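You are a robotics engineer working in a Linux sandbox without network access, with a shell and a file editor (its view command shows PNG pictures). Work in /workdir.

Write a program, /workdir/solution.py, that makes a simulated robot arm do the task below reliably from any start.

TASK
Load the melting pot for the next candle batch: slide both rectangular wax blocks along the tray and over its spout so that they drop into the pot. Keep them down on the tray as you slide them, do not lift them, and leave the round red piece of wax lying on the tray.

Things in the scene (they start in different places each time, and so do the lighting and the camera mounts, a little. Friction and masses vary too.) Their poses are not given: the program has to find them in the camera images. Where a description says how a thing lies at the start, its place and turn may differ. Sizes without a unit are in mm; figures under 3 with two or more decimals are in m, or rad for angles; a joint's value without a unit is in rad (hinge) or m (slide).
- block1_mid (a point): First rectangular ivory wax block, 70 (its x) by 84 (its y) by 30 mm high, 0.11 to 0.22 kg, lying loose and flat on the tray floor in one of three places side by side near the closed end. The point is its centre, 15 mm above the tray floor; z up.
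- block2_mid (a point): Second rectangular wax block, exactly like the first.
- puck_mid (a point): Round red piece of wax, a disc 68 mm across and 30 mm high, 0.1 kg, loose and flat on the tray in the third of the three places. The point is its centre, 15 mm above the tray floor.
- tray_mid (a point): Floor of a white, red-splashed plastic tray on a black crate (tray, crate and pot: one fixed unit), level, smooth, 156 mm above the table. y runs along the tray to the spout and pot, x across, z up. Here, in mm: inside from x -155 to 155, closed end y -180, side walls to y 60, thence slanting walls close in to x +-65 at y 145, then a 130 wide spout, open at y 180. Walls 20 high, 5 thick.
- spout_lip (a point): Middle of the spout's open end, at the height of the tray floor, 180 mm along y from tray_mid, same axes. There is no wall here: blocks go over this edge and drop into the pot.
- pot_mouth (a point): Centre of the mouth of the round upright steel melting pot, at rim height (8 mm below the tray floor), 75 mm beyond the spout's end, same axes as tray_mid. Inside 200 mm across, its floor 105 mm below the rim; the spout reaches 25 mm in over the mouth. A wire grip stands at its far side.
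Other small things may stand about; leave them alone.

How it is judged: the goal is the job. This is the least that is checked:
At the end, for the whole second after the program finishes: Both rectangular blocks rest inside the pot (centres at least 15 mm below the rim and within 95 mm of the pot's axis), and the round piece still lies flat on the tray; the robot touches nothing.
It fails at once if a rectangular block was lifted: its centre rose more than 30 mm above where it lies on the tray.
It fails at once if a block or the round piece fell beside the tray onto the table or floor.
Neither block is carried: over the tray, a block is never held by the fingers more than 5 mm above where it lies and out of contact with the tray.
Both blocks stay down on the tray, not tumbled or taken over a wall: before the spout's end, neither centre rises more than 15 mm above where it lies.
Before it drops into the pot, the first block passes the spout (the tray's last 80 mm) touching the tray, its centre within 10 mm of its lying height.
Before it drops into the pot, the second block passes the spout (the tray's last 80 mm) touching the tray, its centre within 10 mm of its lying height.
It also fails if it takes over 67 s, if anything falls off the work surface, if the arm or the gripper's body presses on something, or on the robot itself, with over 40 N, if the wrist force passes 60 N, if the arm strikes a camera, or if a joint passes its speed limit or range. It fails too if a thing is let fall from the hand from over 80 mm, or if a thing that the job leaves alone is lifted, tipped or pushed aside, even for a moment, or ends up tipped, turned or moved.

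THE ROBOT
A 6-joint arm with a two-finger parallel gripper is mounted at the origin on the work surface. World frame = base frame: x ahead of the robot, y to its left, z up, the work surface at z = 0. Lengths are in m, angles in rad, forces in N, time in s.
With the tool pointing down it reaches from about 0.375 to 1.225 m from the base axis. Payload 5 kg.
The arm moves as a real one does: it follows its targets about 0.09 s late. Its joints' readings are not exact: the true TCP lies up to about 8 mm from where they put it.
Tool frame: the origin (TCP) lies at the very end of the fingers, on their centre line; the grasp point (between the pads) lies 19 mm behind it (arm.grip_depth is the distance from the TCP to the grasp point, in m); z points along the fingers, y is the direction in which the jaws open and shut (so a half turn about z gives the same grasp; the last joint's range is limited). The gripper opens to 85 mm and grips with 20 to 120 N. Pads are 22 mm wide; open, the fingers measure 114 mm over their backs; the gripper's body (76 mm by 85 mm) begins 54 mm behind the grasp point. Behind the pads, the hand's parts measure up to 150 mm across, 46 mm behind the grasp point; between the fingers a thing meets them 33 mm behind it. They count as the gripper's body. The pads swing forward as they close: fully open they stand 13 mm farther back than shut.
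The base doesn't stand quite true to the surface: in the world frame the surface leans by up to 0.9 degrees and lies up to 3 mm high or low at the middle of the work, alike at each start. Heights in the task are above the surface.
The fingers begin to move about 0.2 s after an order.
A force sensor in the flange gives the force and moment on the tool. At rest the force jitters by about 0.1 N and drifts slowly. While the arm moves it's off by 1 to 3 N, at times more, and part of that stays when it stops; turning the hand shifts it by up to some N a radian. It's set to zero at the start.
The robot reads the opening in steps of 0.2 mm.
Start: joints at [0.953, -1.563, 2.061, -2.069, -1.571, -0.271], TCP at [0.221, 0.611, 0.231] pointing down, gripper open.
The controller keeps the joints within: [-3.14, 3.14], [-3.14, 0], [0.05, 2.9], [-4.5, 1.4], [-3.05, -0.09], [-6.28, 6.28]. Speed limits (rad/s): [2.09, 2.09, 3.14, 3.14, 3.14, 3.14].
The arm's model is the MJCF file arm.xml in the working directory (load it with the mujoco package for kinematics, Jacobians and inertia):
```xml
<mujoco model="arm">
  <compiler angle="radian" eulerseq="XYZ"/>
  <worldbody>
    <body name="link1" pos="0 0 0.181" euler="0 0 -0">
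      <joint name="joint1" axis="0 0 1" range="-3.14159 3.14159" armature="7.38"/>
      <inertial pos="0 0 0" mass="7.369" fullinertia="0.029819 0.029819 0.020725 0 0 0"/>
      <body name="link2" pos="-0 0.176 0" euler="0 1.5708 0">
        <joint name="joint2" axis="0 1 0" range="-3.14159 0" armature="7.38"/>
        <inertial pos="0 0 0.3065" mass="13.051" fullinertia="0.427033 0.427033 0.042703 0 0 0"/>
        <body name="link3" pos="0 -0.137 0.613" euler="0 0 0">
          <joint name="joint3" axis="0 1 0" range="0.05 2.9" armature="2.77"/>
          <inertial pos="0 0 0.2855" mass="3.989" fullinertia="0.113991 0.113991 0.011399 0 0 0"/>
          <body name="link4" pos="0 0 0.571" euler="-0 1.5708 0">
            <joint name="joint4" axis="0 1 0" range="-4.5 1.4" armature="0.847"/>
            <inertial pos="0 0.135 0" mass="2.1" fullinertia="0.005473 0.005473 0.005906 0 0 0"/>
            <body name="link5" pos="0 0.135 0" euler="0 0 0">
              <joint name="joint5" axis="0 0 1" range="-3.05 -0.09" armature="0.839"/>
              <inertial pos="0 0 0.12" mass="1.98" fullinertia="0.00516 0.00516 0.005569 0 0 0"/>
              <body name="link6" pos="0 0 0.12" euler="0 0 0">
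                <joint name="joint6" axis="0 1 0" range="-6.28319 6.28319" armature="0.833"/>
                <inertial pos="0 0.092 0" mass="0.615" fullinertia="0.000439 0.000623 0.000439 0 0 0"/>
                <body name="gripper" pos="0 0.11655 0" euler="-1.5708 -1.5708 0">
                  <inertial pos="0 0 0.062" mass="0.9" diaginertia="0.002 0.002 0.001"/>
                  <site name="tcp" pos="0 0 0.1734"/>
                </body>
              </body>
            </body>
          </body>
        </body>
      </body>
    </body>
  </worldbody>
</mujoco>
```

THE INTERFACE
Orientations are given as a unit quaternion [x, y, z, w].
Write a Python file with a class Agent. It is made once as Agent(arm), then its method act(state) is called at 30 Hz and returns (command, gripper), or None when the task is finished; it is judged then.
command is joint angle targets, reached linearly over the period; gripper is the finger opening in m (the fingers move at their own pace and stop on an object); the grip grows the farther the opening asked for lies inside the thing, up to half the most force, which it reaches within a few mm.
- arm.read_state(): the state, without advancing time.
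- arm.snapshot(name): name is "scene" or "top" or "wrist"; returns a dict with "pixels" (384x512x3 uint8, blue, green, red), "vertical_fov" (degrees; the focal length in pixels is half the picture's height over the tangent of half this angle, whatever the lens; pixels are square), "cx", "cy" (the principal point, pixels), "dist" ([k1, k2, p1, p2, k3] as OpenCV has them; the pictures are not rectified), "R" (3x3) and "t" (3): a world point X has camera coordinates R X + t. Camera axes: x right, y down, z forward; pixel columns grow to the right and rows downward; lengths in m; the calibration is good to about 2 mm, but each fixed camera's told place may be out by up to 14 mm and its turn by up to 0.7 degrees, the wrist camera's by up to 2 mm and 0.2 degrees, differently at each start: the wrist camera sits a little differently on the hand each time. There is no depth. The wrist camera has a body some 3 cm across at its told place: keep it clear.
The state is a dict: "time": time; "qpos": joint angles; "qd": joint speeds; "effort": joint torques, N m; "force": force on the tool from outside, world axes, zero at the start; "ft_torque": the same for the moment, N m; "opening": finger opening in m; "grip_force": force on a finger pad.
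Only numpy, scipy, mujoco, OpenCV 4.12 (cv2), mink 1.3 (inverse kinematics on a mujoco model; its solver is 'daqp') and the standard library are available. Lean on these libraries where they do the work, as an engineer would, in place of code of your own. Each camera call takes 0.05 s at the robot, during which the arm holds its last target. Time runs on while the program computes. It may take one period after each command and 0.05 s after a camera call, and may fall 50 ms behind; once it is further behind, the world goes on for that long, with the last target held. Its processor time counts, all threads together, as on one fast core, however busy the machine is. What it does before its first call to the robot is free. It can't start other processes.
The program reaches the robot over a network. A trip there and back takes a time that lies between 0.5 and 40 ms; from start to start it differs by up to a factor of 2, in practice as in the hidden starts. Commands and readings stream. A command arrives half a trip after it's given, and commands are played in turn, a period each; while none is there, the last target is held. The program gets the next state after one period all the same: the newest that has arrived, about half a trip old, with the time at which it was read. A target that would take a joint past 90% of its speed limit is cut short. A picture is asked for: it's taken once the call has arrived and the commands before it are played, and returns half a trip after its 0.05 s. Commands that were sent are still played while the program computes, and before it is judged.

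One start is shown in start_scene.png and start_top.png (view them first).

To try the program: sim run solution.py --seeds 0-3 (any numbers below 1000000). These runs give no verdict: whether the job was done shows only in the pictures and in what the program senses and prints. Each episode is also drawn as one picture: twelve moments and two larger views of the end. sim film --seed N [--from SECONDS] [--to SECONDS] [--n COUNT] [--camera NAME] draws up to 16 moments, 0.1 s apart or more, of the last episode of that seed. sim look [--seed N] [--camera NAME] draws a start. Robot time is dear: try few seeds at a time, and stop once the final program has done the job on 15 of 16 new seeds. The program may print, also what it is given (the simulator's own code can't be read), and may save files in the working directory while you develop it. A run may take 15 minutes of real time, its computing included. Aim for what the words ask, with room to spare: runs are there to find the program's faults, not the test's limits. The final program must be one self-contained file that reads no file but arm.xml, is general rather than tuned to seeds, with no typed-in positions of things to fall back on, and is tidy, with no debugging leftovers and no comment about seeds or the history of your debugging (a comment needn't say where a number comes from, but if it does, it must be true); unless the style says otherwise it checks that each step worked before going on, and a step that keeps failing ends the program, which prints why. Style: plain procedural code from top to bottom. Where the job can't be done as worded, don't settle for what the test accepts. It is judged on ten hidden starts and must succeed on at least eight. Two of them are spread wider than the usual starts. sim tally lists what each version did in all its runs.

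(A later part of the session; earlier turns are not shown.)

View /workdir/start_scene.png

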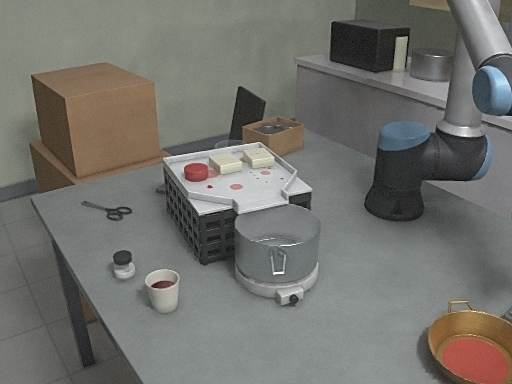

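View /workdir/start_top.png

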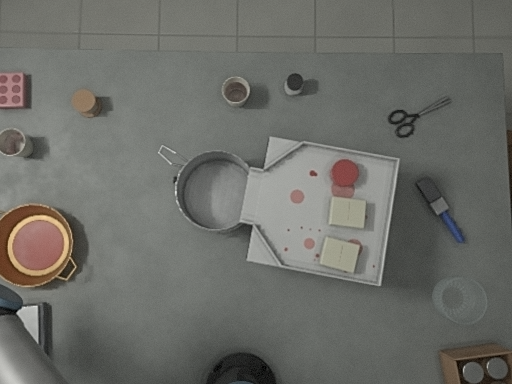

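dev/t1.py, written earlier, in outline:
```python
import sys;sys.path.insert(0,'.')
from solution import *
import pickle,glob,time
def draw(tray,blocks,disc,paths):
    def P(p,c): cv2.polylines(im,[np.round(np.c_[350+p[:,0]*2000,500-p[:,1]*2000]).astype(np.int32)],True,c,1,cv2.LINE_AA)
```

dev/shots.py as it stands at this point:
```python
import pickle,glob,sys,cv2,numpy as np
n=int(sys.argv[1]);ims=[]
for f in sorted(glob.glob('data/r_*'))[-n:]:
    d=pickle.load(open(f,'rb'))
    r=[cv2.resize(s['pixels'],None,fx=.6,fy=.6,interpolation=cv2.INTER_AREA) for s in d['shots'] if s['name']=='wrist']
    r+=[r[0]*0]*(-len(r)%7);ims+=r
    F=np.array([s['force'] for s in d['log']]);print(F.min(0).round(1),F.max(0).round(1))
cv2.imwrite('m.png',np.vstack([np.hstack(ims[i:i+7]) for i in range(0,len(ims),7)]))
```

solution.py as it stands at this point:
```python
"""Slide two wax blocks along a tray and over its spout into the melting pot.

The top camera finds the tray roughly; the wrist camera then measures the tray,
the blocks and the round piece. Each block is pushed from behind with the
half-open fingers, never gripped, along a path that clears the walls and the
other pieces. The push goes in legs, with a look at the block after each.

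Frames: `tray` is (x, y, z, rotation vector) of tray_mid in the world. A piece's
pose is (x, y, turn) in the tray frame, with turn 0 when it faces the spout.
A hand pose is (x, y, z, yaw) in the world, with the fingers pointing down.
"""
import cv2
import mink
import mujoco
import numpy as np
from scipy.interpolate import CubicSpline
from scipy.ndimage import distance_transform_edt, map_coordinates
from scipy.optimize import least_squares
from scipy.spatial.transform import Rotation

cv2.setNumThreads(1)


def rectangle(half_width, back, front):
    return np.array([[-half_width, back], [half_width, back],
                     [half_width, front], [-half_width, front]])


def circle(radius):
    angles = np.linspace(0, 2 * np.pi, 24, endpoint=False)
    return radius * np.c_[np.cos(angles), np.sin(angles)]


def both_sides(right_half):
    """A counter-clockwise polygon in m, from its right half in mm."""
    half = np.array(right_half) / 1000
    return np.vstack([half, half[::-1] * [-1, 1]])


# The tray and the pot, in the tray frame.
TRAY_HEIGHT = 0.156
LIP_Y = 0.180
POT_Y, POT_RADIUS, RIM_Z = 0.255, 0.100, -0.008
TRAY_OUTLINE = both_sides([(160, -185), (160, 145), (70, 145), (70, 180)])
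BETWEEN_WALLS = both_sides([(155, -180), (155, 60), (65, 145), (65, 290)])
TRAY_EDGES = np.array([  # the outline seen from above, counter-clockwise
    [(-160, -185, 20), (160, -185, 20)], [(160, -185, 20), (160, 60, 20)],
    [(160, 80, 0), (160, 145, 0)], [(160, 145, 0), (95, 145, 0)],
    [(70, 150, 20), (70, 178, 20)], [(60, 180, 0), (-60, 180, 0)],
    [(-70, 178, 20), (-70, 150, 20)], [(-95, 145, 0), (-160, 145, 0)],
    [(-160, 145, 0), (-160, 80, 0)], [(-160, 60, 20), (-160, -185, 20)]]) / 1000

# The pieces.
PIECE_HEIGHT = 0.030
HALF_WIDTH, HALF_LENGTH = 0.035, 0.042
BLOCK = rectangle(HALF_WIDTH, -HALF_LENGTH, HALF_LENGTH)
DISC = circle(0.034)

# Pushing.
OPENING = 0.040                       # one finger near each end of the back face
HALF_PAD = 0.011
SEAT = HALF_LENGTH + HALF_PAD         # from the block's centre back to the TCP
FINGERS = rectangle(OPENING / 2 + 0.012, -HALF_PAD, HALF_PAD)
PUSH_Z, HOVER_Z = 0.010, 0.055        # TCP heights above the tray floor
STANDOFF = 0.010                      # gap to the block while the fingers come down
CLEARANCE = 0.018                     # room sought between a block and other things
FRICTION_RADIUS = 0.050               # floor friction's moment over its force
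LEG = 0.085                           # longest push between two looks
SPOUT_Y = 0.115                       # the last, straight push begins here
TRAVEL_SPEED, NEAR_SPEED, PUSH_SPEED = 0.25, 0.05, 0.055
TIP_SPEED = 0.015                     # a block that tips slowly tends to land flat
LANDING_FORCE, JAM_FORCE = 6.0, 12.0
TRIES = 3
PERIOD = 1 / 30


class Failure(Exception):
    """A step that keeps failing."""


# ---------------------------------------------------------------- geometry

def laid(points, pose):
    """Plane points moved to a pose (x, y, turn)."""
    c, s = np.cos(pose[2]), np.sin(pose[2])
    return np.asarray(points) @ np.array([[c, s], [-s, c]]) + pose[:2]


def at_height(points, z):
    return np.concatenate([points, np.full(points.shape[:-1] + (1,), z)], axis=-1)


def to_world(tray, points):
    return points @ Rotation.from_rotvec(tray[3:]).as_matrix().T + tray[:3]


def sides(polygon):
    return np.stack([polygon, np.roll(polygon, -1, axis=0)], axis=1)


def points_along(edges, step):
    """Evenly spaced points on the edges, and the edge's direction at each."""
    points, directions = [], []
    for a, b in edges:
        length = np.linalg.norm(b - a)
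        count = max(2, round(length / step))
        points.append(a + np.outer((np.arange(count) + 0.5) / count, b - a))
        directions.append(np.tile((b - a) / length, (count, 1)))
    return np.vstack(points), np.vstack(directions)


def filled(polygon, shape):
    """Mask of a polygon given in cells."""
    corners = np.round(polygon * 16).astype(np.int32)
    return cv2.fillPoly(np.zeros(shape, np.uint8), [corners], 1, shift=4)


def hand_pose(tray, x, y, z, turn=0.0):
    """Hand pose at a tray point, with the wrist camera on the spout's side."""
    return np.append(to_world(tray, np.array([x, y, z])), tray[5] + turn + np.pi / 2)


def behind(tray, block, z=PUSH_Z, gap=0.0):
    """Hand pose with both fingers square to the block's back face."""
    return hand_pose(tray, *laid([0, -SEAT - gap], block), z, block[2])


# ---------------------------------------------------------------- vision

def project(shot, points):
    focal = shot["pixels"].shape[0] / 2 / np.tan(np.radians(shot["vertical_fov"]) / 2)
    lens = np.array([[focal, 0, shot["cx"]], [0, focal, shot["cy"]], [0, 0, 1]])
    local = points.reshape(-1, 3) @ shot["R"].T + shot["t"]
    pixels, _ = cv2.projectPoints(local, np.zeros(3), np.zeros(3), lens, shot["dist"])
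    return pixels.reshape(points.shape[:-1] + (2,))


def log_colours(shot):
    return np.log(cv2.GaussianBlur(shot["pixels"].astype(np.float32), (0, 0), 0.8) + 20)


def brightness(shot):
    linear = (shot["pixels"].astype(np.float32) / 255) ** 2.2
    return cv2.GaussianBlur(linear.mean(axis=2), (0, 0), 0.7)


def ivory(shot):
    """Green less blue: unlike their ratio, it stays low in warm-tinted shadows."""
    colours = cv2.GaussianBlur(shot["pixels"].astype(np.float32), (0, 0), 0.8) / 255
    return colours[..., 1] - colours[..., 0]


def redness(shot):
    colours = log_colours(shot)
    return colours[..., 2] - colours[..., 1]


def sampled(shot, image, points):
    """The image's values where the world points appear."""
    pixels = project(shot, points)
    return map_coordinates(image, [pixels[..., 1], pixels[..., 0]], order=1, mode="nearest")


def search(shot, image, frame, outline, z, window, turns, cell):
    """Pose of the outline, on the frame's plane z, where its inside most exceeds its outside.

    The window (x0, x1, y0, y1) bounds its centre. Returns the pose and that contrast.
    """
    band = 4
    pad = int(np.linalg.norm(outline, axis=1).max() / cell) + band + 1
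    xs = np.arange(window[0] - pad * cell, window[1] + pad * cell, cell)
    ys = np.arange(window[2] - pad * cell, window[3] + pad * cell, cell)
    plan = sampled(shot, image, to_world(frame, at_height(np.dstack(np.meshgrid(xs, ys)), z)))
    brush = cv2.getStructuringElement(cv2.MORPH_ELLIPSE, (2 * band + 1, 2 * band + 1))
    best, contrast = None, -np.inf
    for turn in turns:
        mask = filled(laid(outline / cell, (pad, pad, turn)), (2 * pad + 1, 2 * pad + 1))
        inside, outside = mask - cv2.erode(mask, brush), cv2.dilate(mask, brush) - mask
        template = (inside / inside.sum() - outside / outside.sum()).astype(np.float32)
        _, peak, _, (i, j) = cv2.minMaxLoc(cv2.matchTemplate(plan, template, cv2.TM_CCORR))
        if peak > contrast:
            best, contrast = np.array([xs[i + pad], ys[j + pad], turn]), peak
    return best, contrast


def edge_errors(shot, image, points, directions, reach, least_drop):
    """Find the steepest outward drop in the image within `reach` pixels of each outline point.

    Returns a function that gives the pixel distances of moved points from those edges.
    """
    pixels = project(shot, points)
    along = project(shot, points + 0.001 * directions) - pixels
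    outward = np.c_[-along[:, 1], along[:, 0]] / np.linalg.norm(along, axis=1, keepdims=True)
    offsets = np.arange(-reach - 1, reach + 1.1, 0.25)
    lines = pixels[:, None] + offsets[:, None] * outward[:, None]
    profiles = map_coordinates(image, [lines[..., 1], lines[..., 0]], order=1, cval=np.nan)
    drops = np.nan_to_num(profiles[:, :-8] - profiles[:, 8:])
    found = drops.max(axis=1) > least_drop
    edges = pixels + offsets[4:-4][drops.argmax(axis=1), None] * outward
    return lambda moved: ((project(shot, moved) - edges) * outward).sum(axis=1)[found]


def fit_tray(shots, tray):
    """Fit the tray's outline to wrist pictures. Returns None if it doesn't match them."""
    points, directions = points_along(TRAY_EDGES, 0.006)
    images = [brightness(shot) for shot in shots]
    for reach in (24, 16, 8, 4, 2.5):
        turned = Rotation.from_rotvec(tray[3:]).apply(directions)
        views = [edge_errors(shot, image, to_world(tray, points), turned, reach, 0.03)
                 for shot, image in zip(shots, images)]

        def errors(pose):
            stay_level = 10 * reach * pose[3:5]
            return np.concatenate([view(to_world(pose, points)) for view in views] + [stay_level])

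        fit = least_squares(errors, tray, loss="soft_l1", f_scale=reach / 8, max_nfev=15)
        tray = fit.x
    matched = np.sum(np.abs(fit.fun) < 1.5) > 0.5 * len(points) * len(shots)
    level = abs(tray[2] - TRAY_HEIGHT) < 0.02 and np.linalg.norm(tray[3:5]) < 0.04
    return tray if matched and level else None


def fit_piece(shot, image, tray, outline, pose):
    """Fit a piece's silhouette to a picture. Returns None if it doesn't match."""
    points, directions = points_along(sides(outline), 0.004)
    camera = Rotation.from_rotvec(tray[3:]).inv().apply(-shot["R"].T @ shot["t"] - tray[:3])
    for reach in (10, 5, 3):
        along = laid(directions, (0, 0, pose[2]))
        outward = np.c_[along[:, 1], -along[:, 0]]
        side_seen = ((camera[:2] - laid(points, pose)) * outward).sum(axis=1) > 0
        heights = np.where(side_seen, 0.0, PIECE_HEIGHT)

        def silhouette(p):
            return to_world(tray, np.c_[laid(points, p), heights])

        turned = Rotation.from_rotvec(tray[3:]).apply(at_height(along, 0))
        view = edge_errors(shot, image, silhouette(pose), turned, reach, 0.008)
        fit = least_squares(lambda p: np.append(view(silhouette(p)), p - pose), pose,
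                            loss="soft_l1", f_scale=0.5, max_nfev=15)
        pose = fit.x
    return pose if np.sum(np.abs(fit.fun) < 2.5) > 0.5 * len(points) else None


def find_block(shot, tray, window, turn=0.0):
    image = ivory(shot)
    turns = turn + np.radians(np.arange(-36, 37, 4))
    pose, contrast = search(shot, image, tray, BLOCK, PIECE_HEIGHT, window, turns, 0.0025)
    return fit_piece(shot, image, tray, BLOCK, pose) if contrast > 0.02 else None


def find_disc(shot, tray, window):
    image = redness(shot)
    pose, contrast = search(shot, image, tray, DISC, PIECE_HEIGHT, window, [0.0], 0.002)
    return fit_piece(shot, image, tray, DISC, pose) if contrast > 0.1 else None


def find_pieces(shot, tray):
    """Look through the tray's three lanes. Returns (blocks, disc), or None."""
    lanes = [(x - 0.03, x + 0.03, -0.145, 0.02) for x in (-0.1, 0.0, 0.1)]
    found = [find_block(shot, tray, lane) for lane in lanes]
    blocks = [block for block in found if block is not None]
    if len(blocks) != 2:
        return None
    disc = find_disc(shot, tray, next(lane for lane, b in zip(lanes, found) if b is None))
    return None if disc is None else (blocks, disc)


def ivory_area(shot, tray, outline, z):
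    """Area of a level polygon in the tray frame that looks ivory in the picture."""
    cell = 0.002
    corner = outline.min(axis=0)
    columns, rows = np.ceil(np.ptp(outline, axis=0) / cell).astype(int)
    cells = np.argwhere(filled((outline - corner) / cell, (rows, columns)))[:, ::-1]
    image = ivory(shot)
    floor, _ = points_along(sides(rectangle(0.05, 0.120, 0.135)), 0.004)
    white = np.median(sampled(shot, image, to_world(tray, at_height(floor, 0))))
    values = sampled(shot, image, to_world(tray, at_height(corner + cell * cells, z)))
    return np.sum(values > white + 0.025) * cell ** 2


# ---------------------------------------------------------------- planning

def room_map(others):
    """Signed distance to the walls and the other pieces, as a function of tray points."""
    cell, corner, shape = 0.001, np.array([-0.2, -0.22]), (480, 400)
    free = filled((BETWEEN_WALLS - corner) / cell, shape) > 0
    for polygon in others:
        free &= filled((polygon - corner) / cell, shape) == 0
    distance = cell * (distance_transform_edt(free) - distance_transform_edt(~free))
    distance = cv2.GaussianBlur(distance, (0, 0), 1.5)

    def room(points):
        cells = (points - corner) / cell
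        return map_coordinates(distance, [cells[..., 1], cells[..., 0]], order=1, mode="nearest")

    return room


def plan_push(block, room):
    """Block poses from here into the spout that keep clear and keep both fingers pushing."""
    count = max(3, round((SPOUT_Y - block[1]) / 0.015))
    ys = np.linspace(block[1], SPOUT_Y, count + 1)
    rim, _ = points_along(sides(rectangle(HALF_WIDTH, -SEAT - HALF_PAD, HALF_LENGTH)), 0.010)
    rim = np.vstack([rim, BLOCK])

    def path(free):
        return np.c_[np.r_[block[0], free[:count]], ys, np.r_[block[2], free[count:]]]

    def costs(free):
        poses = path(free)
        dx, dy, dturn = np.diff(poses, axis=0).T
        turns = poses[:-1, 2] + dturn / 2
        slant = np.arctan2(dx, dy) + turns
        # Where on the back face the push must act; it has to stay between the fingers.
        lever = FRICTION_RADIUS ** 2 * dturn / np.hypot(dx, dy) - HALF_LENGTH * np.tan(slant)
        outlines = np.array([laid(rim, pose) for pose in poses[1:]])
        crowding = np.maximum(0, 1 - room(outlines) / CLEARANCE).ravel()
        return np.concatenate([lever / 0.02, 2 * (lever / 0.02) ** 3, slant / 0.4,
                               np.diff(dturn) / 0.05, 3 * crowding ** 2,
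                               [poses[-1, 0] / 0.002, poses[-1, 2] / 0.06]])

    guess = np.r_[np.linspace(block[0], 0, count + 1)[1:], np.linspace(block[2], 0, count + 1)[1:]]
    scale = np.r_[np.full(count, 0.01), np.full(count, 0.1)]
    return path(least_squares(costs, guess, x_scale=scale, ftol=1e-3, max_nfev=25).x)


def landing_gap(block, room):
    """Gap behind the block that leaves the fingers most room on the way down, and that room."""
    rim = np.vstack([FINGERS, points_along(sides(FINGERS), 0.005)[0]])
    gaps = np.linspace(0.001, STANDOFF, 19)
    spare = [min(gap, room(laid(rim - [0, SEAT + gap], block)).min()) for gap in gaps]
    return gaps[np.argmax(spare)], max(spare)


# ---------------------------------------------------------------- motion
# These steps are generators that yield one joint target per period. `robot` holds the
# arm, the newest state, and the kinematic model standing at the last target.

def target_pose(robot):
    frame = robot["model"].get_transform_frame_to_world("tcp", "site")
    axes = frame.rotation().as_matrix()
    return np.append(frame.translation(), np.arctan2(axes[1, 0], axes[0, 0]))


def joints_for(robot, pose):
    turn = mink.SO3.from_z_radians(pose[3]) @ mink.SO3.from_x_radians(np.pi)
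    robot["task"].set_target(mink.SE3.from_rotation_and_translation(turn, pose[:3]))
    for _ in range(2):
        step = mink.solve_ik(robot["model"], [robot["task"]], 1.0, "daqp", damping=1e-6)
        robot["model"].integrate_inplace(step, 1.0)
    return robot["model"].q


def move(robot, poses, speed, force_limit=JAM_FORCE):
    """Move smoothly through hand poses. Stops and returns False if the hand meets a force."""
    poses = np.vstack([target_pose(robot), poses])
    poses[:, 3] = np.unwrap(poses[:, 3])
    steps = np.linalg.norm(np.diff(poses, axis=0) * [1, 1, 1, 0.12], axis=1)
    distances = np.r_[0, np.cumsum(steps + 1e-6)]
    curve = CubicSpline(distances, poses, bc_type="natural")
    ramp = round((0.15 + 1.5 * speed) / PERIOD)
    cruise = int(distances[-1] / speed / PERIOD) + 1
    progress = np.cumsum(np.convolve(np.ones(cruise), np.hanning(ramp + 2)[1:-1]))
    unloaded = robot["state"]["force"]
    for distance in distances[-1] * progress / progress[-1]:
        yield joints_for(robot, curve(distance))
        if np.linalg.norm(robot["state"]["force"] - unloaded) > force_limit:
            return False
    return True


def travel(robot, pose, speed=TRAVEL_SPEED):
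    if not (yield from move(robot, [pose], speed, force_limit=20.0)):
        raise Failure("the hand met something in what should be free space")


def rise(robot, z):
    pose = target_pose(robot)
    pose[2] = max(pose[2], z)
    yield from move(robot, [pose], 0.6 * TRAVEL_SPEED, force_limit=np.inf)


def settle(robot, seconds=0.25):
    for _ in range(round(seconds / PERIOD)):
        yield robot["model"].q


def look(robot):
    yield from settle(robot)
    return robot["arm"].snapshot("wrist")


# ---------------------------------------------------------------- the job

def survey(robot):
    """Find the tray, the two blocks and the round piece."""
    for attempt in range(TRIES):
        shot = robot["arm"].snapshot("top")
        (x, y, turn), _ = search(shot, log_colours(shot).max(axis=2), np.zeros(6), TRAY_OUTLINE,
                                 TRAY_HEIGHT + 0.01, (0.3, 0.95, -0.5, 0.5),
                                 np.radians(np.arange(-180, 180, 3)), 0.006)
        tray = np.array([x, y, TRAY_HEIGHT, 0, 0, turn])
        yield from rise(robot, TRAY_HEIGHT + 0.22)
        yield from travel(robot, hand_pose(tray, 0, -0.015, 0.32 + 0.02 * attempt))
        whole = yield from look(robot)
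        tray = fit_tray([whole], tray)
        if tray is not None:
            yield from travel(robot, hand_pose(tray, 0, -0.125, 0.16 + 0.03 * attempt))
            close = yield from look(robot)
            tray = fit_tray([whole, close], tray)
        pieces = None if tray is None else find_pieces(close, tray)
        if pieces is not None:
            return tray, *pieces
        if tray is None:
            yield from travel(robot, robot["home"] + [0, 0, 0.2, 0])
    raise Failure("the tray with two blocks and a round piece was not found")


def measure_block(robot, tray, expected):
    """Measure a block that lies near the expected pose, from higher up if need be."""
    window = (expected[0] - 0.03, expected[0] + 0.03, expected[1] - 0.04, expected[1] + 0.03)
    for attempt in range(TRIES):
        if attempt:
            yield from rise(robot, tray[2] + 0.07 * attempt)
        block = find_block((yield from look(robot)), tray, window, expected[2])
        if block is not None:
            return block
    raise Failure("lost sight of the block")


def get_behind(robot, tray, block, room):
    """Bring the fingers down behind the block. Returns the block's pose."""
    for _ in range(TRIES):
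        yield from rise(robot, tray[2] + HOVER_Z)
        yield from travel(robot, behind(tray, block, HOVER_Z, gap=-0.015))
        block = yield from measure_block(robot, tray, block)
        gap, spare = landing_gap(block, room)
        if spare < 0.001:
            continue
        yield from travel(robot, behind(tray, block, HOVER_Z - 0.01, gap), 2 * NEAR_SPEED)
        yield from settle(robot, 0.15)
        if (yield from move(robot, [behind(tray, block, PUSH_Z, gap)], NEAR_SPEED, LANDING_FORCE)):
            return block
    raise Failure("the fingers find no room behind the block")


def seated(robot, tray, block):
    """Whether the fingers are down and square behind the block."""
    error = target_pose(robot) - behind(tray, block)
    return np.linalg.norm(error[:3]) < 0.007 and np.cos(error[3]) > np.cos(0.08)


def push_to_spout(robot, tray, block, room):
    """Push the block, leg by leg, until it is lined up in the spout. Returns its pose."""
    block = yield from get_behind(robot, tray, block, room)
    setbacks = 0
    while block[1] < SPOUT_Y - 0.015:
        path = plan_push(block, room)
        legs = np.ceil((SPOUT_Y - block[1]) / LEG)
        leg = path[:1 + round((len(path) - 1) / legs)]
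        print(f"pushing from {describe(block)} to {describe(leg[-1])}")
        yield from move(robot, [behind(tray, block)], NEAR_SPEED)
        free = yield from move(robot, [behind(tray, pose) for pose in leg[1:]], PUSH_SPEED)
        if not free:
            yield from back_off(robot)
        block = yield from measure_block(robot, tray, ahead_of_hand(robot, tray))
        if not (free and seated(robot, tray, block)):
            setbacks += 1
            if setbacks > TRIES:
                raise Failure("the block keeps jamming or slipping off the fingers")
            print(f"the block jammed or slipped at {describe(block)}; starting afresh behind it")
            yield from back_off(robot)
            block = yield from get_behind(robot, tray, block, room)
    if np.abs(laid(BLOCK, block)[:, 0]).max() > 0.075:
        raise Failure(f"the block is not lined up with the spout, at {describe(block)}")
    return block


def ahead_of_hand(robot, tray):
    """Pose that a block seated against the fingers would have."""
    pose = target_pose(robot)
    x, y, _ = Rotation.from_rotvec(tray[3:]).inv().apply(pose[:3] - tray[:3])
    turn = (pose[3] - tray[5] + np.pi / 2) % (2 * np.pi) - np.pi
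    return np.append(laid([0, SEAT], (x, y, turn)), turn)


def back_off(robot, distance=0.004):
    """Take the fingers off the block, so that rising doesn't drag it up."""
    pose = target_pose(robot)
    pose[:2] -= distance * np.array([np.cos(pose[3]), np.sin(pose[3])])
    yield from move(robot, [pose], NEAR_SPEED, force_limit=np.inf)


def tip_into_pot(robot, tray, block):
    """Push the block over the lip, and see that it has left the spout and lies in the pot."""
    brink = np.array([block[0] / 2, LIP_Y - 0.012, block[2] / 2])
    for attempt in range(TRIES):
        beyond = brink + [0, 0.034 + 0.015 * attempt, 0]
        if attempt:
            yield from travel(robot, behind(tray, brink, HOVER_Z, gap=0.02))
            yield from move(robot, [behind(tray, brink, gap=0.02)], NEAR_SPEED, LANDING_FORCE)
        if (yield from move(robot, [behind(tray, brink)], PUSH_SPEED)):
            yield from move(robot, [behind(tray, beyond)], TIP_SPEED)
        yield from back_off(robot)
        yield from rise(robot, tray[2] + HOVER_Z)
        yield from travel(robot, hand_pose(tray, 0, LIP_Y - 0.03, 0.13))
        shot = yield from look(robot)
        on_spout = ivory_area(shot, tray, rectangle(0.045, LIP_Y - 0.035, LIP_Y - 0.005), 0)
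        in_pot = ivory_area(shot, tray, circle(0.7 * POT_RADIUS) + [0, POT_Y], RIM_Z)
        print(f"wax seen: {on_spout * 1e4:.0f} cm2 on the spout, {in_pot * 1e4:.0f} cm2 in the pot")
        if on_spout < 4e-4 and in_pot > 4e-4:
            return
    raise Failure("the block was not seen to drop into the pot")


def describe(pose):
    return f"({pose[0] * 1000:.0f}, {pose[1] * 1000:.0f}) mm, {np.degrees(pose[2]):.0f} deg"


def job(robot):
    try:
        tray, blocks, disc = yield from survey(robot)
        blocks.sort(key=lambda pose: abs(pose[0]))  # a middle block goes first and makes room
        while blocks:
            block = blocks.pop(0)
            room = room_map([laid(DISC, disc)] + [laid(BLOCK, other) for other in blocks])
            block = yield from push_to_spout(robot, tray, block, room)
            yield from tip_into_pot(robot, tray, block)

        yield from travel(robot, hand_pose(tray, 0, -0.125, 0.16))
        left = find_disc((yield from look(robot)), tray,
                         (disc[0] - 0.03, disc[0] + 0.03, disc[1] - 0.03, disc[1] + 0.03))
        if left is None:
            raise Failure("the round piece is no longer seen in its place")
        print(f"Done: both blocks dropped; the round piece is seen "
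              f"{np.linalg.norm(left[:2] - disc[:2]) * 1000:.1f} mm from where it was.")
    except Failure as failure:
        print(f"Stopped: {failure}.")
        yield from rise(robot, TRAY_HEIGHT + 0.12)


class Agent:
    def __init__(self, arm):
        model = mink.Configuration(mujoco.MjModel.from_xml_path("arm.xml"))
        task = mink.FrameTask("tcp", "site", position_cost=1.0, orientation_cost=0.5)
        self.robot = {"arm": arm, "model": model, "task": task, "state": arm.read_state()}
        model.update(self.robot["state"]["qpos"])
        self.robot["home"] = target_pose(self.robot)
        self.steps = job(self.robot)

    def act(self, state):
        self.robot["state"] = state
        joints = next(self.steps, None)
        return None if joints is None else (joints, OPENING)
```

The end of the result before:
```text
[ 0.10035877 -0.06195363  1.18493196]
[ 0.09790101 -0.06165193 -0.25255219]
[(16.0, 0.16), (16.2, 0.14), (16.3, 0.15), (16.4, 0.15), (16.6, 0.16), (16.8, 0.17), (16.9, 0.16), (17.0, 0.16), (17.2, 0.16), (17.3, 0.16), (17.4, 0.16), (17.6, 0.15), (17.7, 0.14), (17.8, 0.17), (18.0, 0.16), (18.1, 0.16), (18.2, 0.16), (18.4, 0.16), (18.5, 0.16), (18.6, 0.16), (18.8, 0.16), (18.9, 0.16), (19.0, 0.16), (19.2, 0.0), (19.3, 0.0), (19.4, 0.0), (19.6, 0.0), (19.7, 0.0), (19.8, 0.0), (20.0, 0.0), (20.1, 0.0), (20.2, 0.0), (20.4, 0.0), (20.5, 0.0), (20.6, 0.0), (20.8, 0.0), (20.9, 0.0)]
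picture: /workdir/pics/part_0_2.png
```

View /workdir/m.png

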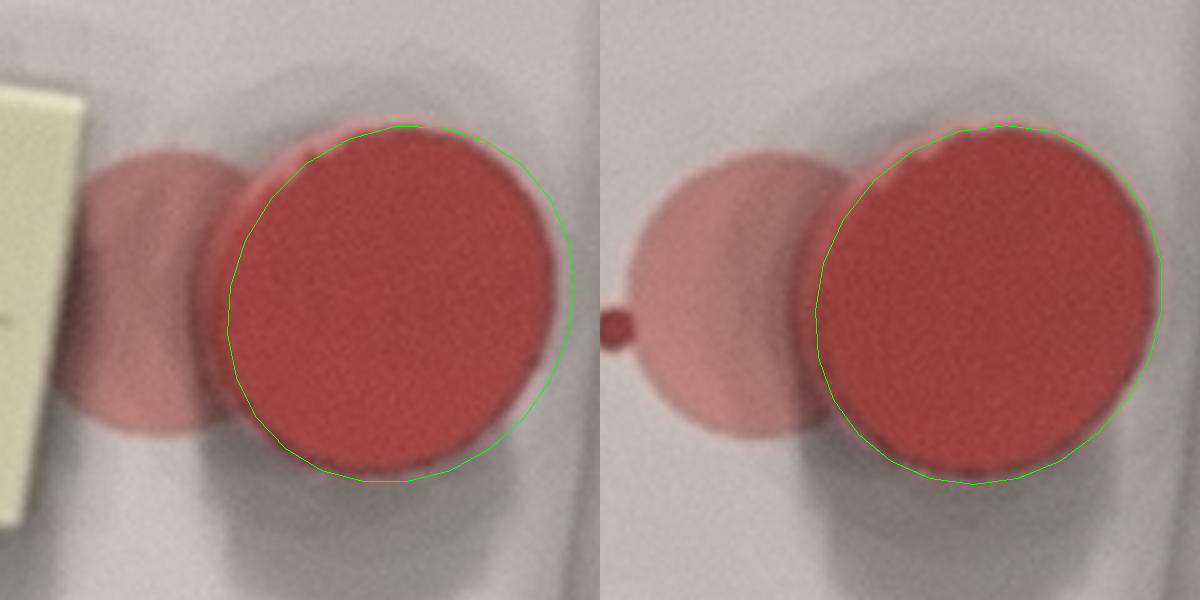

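```bash
cd /workdir; python - <<'E'
s=open('solution.py').read()
def rep(a,b):
    global s
    assert s.count(a)==1,a
    s=s.replace(a,b)
rep('''def fit_piece(shot, image, tray, outline, pose):''','''def fit_piece(shot, image, tray, outline, pose, is_round=False):''')
rep('''        def silhouette(p):
            return to_world(tray, np.c_[laid(points, p), heights])
''','''        def silhouette(p):
            return to_world(tray, np.c_[laid(points, p * [1, 1, not is_round]), heights])
''')
rep('fit_piece(shot, image, tray, DISC, pose)','fit_piece(shot, image, tray, DISC, pose, is_round=True)')
a=s.index('def ivory_area');b=s.index('# ---------------------------------------------------------------- planning')
s=s[:a]+'''def wax_at_spout(shot, tray):
    """Areas in cm2 that look ivory: on the end of the spout, and in the pot's mouth."""
    colours, excess = log_colours(shot), ivory(shot)
    tint = colours[..., 1] - colours[..., 0]  # also tells wax from steel in the pot's shade
    cell = 0.002
    x, y = np.meshgrid(np.arange(-0.1, 0.1, cell), np.arange(0.09, 0.35, cell))
    spout = (np.abs(x) < 0.045) & (y > LIP_Y - 0.035) & (y < LIP_Y - 0.005)
    mouth = (np.hypot(x, y - POT_Y) < 0.8 * POT_RADIUS) & (y > LIP_Y + 0.005)
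    bare = (np.abs(x) < 0.045) & (y < 0.11)
    points = to_world(tray, at_height(np.dstack([x, y]), 0))
    tint, excess = sampled(shot, tint, points), sampled(shot, excess, points)
    tinted = tint > np.median(tint[bare]) + 0.035
    vivid = excess > np.median(excess[bare]) + 0.025
    return np.sum(spout & tinted & vivid) * cell ** 2 * 1e4, np.sum(mouth & tinted) * cell ** 2 * 1e4


'''+s[b:]
rep('POT_Y, POT_RADIUS, RIM_Z = 0.255, 0.100, -0.008','POT_Y, POT_RADIUS = 0.255, 0.100')
a=s.index('def tip_into_pot');b=s.index('def describe')
s=s[:a]+'''def tip_into_pot(robot, tray, block):
    """Push the block over the lip, and see that it has left the spout and lies in the pot."""
    brink = np.array([block[0] / 2, LIP_Y - 0.012, block[2] / 2])
    for attempt in range(TRIES):
        if attempt:
            yield from travel(robot, behind(tray, block, HOVER_Z, STANDOFF))
            if not (yield from land(robot, behind(tray, block, PUSH_Z, STANDOFF))):
                continue
        beyond = brink + [0, 0.034 + 0.015 * attempt, 0]
        if (yield from move(robot, [behind(tray, brink)], PUSH_SPEED)):
            yield from move(robot, [behind(tray, beyond)], TIP_SPEED)
        yield from back_off(robot)
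        yield from rise(robot, tray[2] + HOVER_Z)
        yield from travel(robot, hand_pose(tray, 0, LIP_Y - 0.03, 0.13))
        on_spout, in_pot = wax_at_spout((yield from look(robot)), tray)
        print(f"wax seen: {on_spout:.0f} cm2 on the spout, {in_pot:.0f} cm2 in the pot")
        if on_spout < WAX_AREA < in_pot:
            return
    raise Failure("the block was not seen to drop into the pot")


'''+s[b:]
rep('''        yield from settle(robot, 0.15)
        if (yield from move(robot, [behind(tray, block, PUSH_Z, gap)], NEAR_SPEED, LANDING_FORCE)):
''','''        if (yield from land(robot, behind(tray, block, PUSH_Z, gap))):
''')
rep('''def look(robot):''','''def land(robot, pose):
    """Lower the fingers to a pose. Goes back up and returns False if they meet something."""
    above = target_pose(robot)[2]
    yield from settle(robot, 0.15)
    if (yield from move(robot, [pose], LANDING_SPEED, LANDING_FORCE)):
        return True
    print("the fingers met something on the way down")
    yield from rise(robot, above)
    return False


def look(robot):''')
rep('TRAVEL_SPEED, NEAR_SPEED, PUSH_SPEED = 0.25, 0.05, 0.055','TRAVEL_SPEED, NEAR_SPEED, LANDING_SPEED, PUSH_SPEED = 0.25, 0.05, 0.035, 0.055')
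rep('TRIES = 3\n','WAX_AREA = 4.0                        # cm2 of ivory that show a block is there\nTRIES = 3\n')
# survey retries from other viewpoints
rep('''    for attempt in range(TRIES):
        shot = robot["arm"].snapshot("top")''','''    for aside in (0.0, 0.05, -0.05):  # another viewpoint moves any glare
        shot = robot["arm"].snapshot("top")''')
rep('hand_pose(tray, 0, -0.015, 0.32 + 0.02 * attempt)','hand_pose(tray, aside, -0.015, 0.32)')
rep('hand_pose(tray, 0, -0.125, 0.16 + 0.03 * attempt)','hand_pose(tray, aside, -0.125, 0.16 + abs(aside))')
rep('''lever / 0.02, 2 * (lever / 0.02) ** 3, slant / 0.4,
                               np.diff(dturn) / 0.05, 3 * crowding ** 2,
                               [poses[-1, 0] / 0.002, poses[-1, 2] / 0.06]])''','''lever / 0.02, 2 * (lever / 0.02) ** 3, (slant / 0.45) ** 3,
                               np.diff(dturn) / 0.05, 3 * crowding ** 2,
                               [poses[-1, 0] / 0.003, poses[-1, 2] / 0.1]])''')
open('solution.py','w').write(s)
E
sed -i '/areas/d' dev/t1.py
cat > dev/t2.py <<'E'
import sys;sys.path[:0]=['.','dev']
from t1 import *
r=np.random.default_rng(0);res=[]
while len(res)<400:
    P=np.c_[np.array([-.1,0,.1])+r.uniform(-.008,.008,3),r.uniform(-.105,-.035,3),r.uniform(-.3,.3,3)];k=r.integers(3)
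    disc=P[k];blocks=sorted([P[i] for i in range(3) if i!=k],key=lambda p:abs(p[0]));paths=[];w=[]
    for i,b in enumerate(blocks):
        room=room_map([laid(DISC,disc)]+[laid(BLOCK,o) for o in blocks[i+1:]]);p=plan_push(b,room);paths.append(p)
        t,c=stats(p,room);t=t.split();w.append([c[0],c[1:].min(),float(t[1]),float(t[3]),landing_gap(b,room)[1]*1000,abs(p[-1,0])*1000,abs(p[-1,2])*57])
    w=np.array(w)
    if w[:,0].min()<2: continue
    res.append((w,disc,blocks,paths))
W=np.vstack([x[0] for x in res]);print('start room, path room, lever, slant, landing, xend, turn end');print(np.percentile(W,[0,1,10,50,90,99,100],axis=0))
a=sorted(res,key=lambda x:x[0][:,1].min())[:2]+sorted(res,key=lambda x:-x[0][:,2].max())[:2]
cv2.imwrite('m.png',np.hstack([draw(None,x[2],x[1],x[3]) for x in a]))
for f in sorted(glob.glob('data/r_*')):
    d=pickle.load(open(f,'rb'));print([np.round(wax_at_spout(d['shots'][i],d['tray'])) for i in (7,-2)],[describe(find_disc(d['shots'][i],d['tray'],(-.03,.13,-.1,0))) for i in (2,-1)])
E
python dev/t2.py
```

View /workdir/m.png

View /workdir/pics/part_0_2.png

```text
start room, path room, lever, slant, landing, xend, turn end
[[ 2.5  4.1  0.   0.  -1.   0.   0. ]
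 [ 3.6  6.7  0.1  1.   1.4  0.   0. ]
 [ 8.5 12.   1.2  5.   5.5  0.1  0.1]
 [17.1 15.6 11.1 19.  10.   0.5  2.4]
 [25.3 22.6 17.4 26.  10.   2.4  8.1]
 [31.  30.3 22.3 30.  10.   4.2 12.4]
 [37.6 30.9 24.2 31.  10.   4.9 13.5]]
[array([ 0., 38.]), array([ 0., 58.])] ['(97, -62) mm, 0 deg', '(97, -62) mm, 0 deg']
[array([ 0., 37.]), array([ 0., 71.])] ['(-3, -55) mm, 0 deg', '(-3, -55) mm, 0 deg']
```

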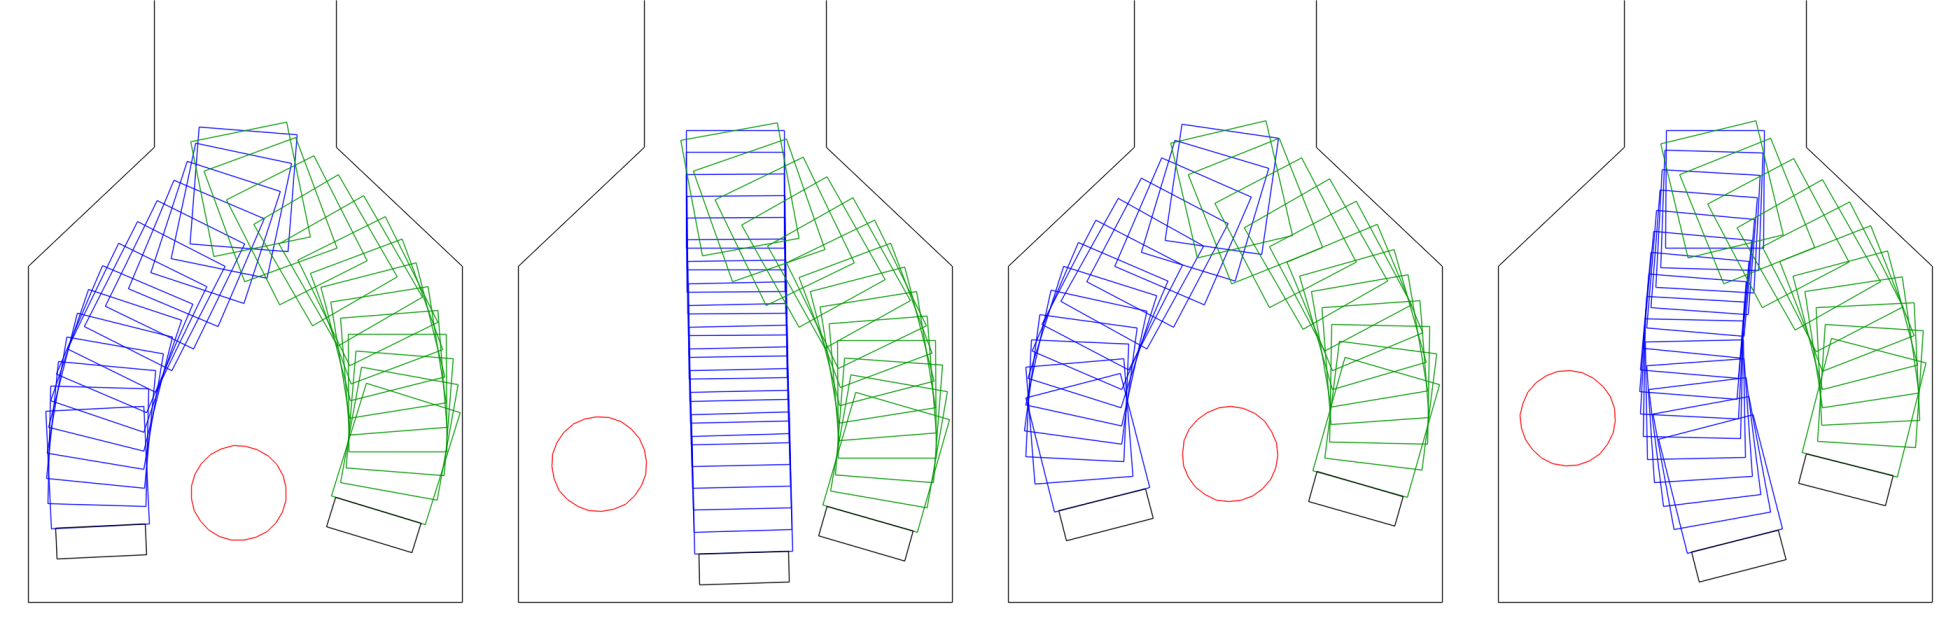

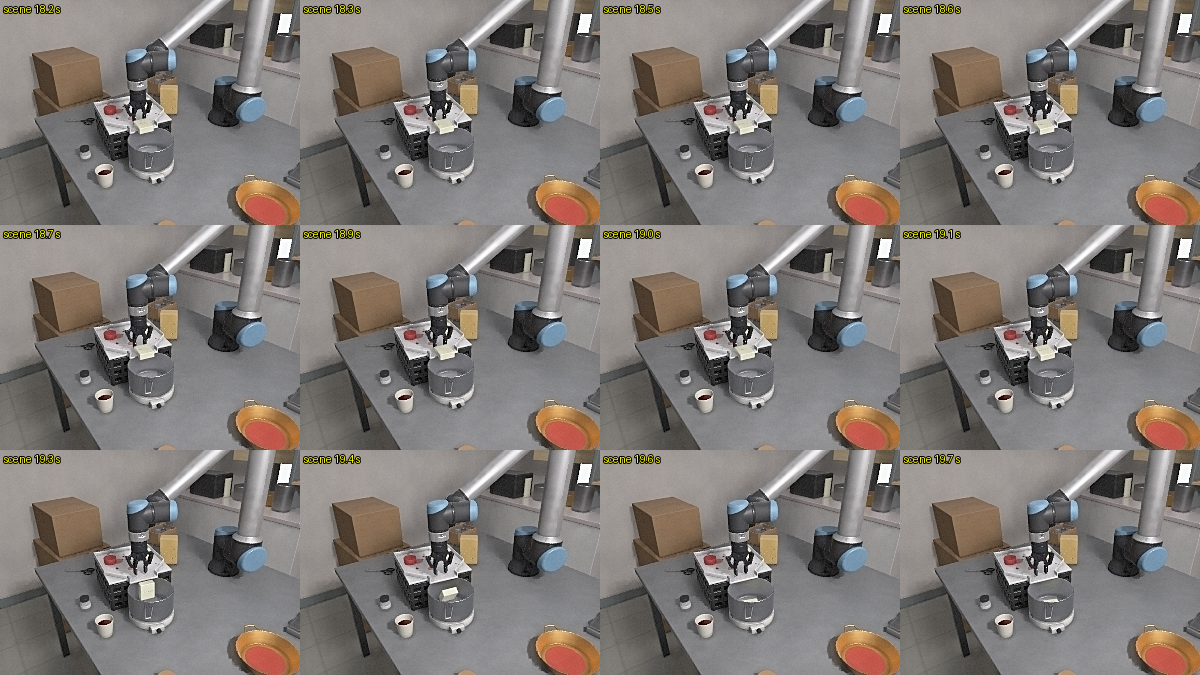

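```bash
cd /workdir; sed -i 's/OPENING \/ 2 + 0.012/OPENING \/ 2 + 0.009/' solution.py
python - <<'E'
s=open('solution.py').read()
def rep(a,b):
    global s
    assert s.count(a)==1,a
    s=s.replace(a,b)
rep("0.034 + 0.015 * attempt, 0]","(0.034 + 0.015 * attempt) * (attempt > 0 or len(FAULT) > 1), 0]; FAULT.append(1)")
rep("TRIES = 3\n","TRIES = 3\nFAULT=[];SLIP=[]\n")
rep("        yield from move(robot, [behind(tray, block)], NEAR_SPEED)\n","""        if len(SLIP)==1:
            yield from back_off(robot); leg=leg+[0.012,0,0]; block=block+[0.012,0,0]
            yield from move(robot, [behind(tray, block, gap=.004)], NEAR_SPEED)
        SLIP.append(1)
        yield from move(robot, [behind(tray, block)], NEAR_SPEED)
""")
rep("    except Failure as failure:","""        yield from travel(robot, hand_pose(tray,0,0.05,0.05))
        yield from travel(robot, hand_pose(tray,0,0.05,0.006),0.1)
        yield from settle(robot)
        ok=yield from move(robot,[hand_pose(tray,0,0.05,-0.012)],0.006,2.5)
        m=mink.Configuration(robot['model'].model);m.update(robot['state']['qpos'])
        print('touch',not ok,'at TCP height mm',1000*(m.get_transform_frame_to_world('tcp','site').translation()[2]-hand_pose(tray,0,0.05,0)[2]))
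        yield from rise(robot,0.25)
    except Failure as failure:""")
open('dev/fault.py','w').write(s+open('dev/log.py').read())
E
sim run dev/fault.py --seeds 0,3 || sim run dev/fault.py --seeds 3-4; python dev/shots.py 2
```

View /workdir/m.png

```text
seed 0: ran (59.49 s, 0.17 s of it while the program computed)
  peaks (forces smoothed over 0.04 s; joint_speed as a share of its limit): {'wrist_N': 14.17, 'joint_speed': 0.28}
  printed:
    tray [ 556.6 -171.3  158.5   -7.8    3.2 -245.6] ['(-97, -50) mm, 5 deg', '(101, -49) mm, -11 deg', '(4, -90) mm, 0 deg']
       t=9.2 (-97, -50) mm, 5 deg vs expected [ 0.6  0.1 -0.1]
    pushing from (-97, -50) mm, 5 deg to (-75, 40) mm, -28 deg
       t=14.4 (-75, 41) mm, -28 deg vs expected [0.1 0.4 0.1]
    pushing from (-75, 41) mm, -28 deg to (-2, 115) mm, -6 deg
       t=18.3 (2, 116) mm, -6 deg vs expected [-7.4  1.2  0.1]
    the block jammed or slipped at (2, 116) mm, -6 deg; starting afresh behind it
       t=20.2 (2, 116) mm, -6 deg vs expected [-0.   0.2  0.2]
    wax seen: 24 cm2 on the spout, 20 cm2 in the pot
    wax seen: 0 cm2 on the spout, 37 cm2 in the pot
       t=37.6 (101, -48) mm, -11 deg vs expected [-0.3  1.  -0. ]
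    pushing from (101, -48) mm, -11 deg to (86, 41) mm, 26 deg
       t=42.8 (87, 42) mm, 27 deg vs expected [0.2 0.5 0.1]
    pushing from (87, 42) mm, 27 deg to (4, 115) mm, 10 deg
       t=45.9 (4, 116) mm, 10 deg vs expected [0.3 0.5 0.2]
    wax seen: 0 cm2 on the spout, 75 cm2 in the pot
    Done: both blocks dropped; the round piece is seen 0.1 mm from where it was.
    touch True at TCP height mm 0.5293021586520175
    max grip force 6.908396012149751
seed 3: ran (60.87 s, 0.17 s of it while the program computed)
  peaks (forces smoothed over 0.04 s; joint_speed as a share of its limit): {'wrist_N': 16.8, 'joint_speed': 0.28}
  printed:
    tray [ 554.  -175.2  158.6   -7.9    4.    37.3] ['(-105, -71) mm, -8 deg', '(103, -85) mm, 1 deg', '(-1, -66) mm, 0 deg']
       t=9.2 (102, -84) mm, 0 deg vs expected [-0.4  1.  -0.1]
    pushing from (102, -84) mm, 0 deg to (93, -23) mm, 18 deg
       t=13.4 (92, -21) mm, 18 deg vs expected [-0.5  1.6  0.2]
    pushing from (92, -21) mm, 18 deg to (56, 39) mm, 25 deg
       t=16.4 (57, 36) mm, 25 deg vs expected [-11.2  -3.5   0. ]
    the block jammed or slipped at (57, 36) mm, 25 deg; starting afresh behind it
       t=18.3 (57, 36) mm, 25 deg vs expected [-0.1  0.1  0.1]
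    pushing from (57, 36) mm, 25 deg to (1, 115) mm, 2 deg
       t=23.3 (1, 117) mm, 2 deg vs expected [-0.1  1.6  0.1]
    wax seen: 24 cm2 on the spout, 19 cm2 in the pot
    wax seen: 0 cm2 on the spout, 34 cm2 in the pot
       t=38.7 (-104, -71) mm, -8 deg vs expected [ 0.2 -0.2  0.2]
    pushing from (-104, -71) mm, -8 deg to (-86, -9) mm, -21 deg
       t=42.8 (-85, -7) mm, -21 deg vs expected [0.5 1.5 0. ]
    pushing from (-85, -7) mm, -21 deg to (-41, 54) mm, -21 deg
       t=45.0 (-40, 55) mm, -21 deg vs expected [ 0.6  1.5 -0. ]
    pushing from (-40, 55) mm, -21 deg to (-1, 115) mm, -2 deg
       t=47.4 (-1, 117) mm, -2 deg vs expected [0.  1.6 0.1]
    wax seen: 0 cm2 on the spout, 54 cm2 in the pot
    Done: both blocks dropped; the round piece is seen 0.0 mm from where it was.
    touch True at TCP height mm 0.47866032011542603
    max grip force 8.164639072492719
seed 0 drawn, picture: /workdir/pics/film_8_0.png
seed 3 drawn, picture: /workdir/pics/film_8_3.png
2 run
[-9.1 -2.8 -3.3] [ 2.6  4.2 14.4]
[-9.6 -3.  -3.4] [ 2.4  4.8 16.5]
```

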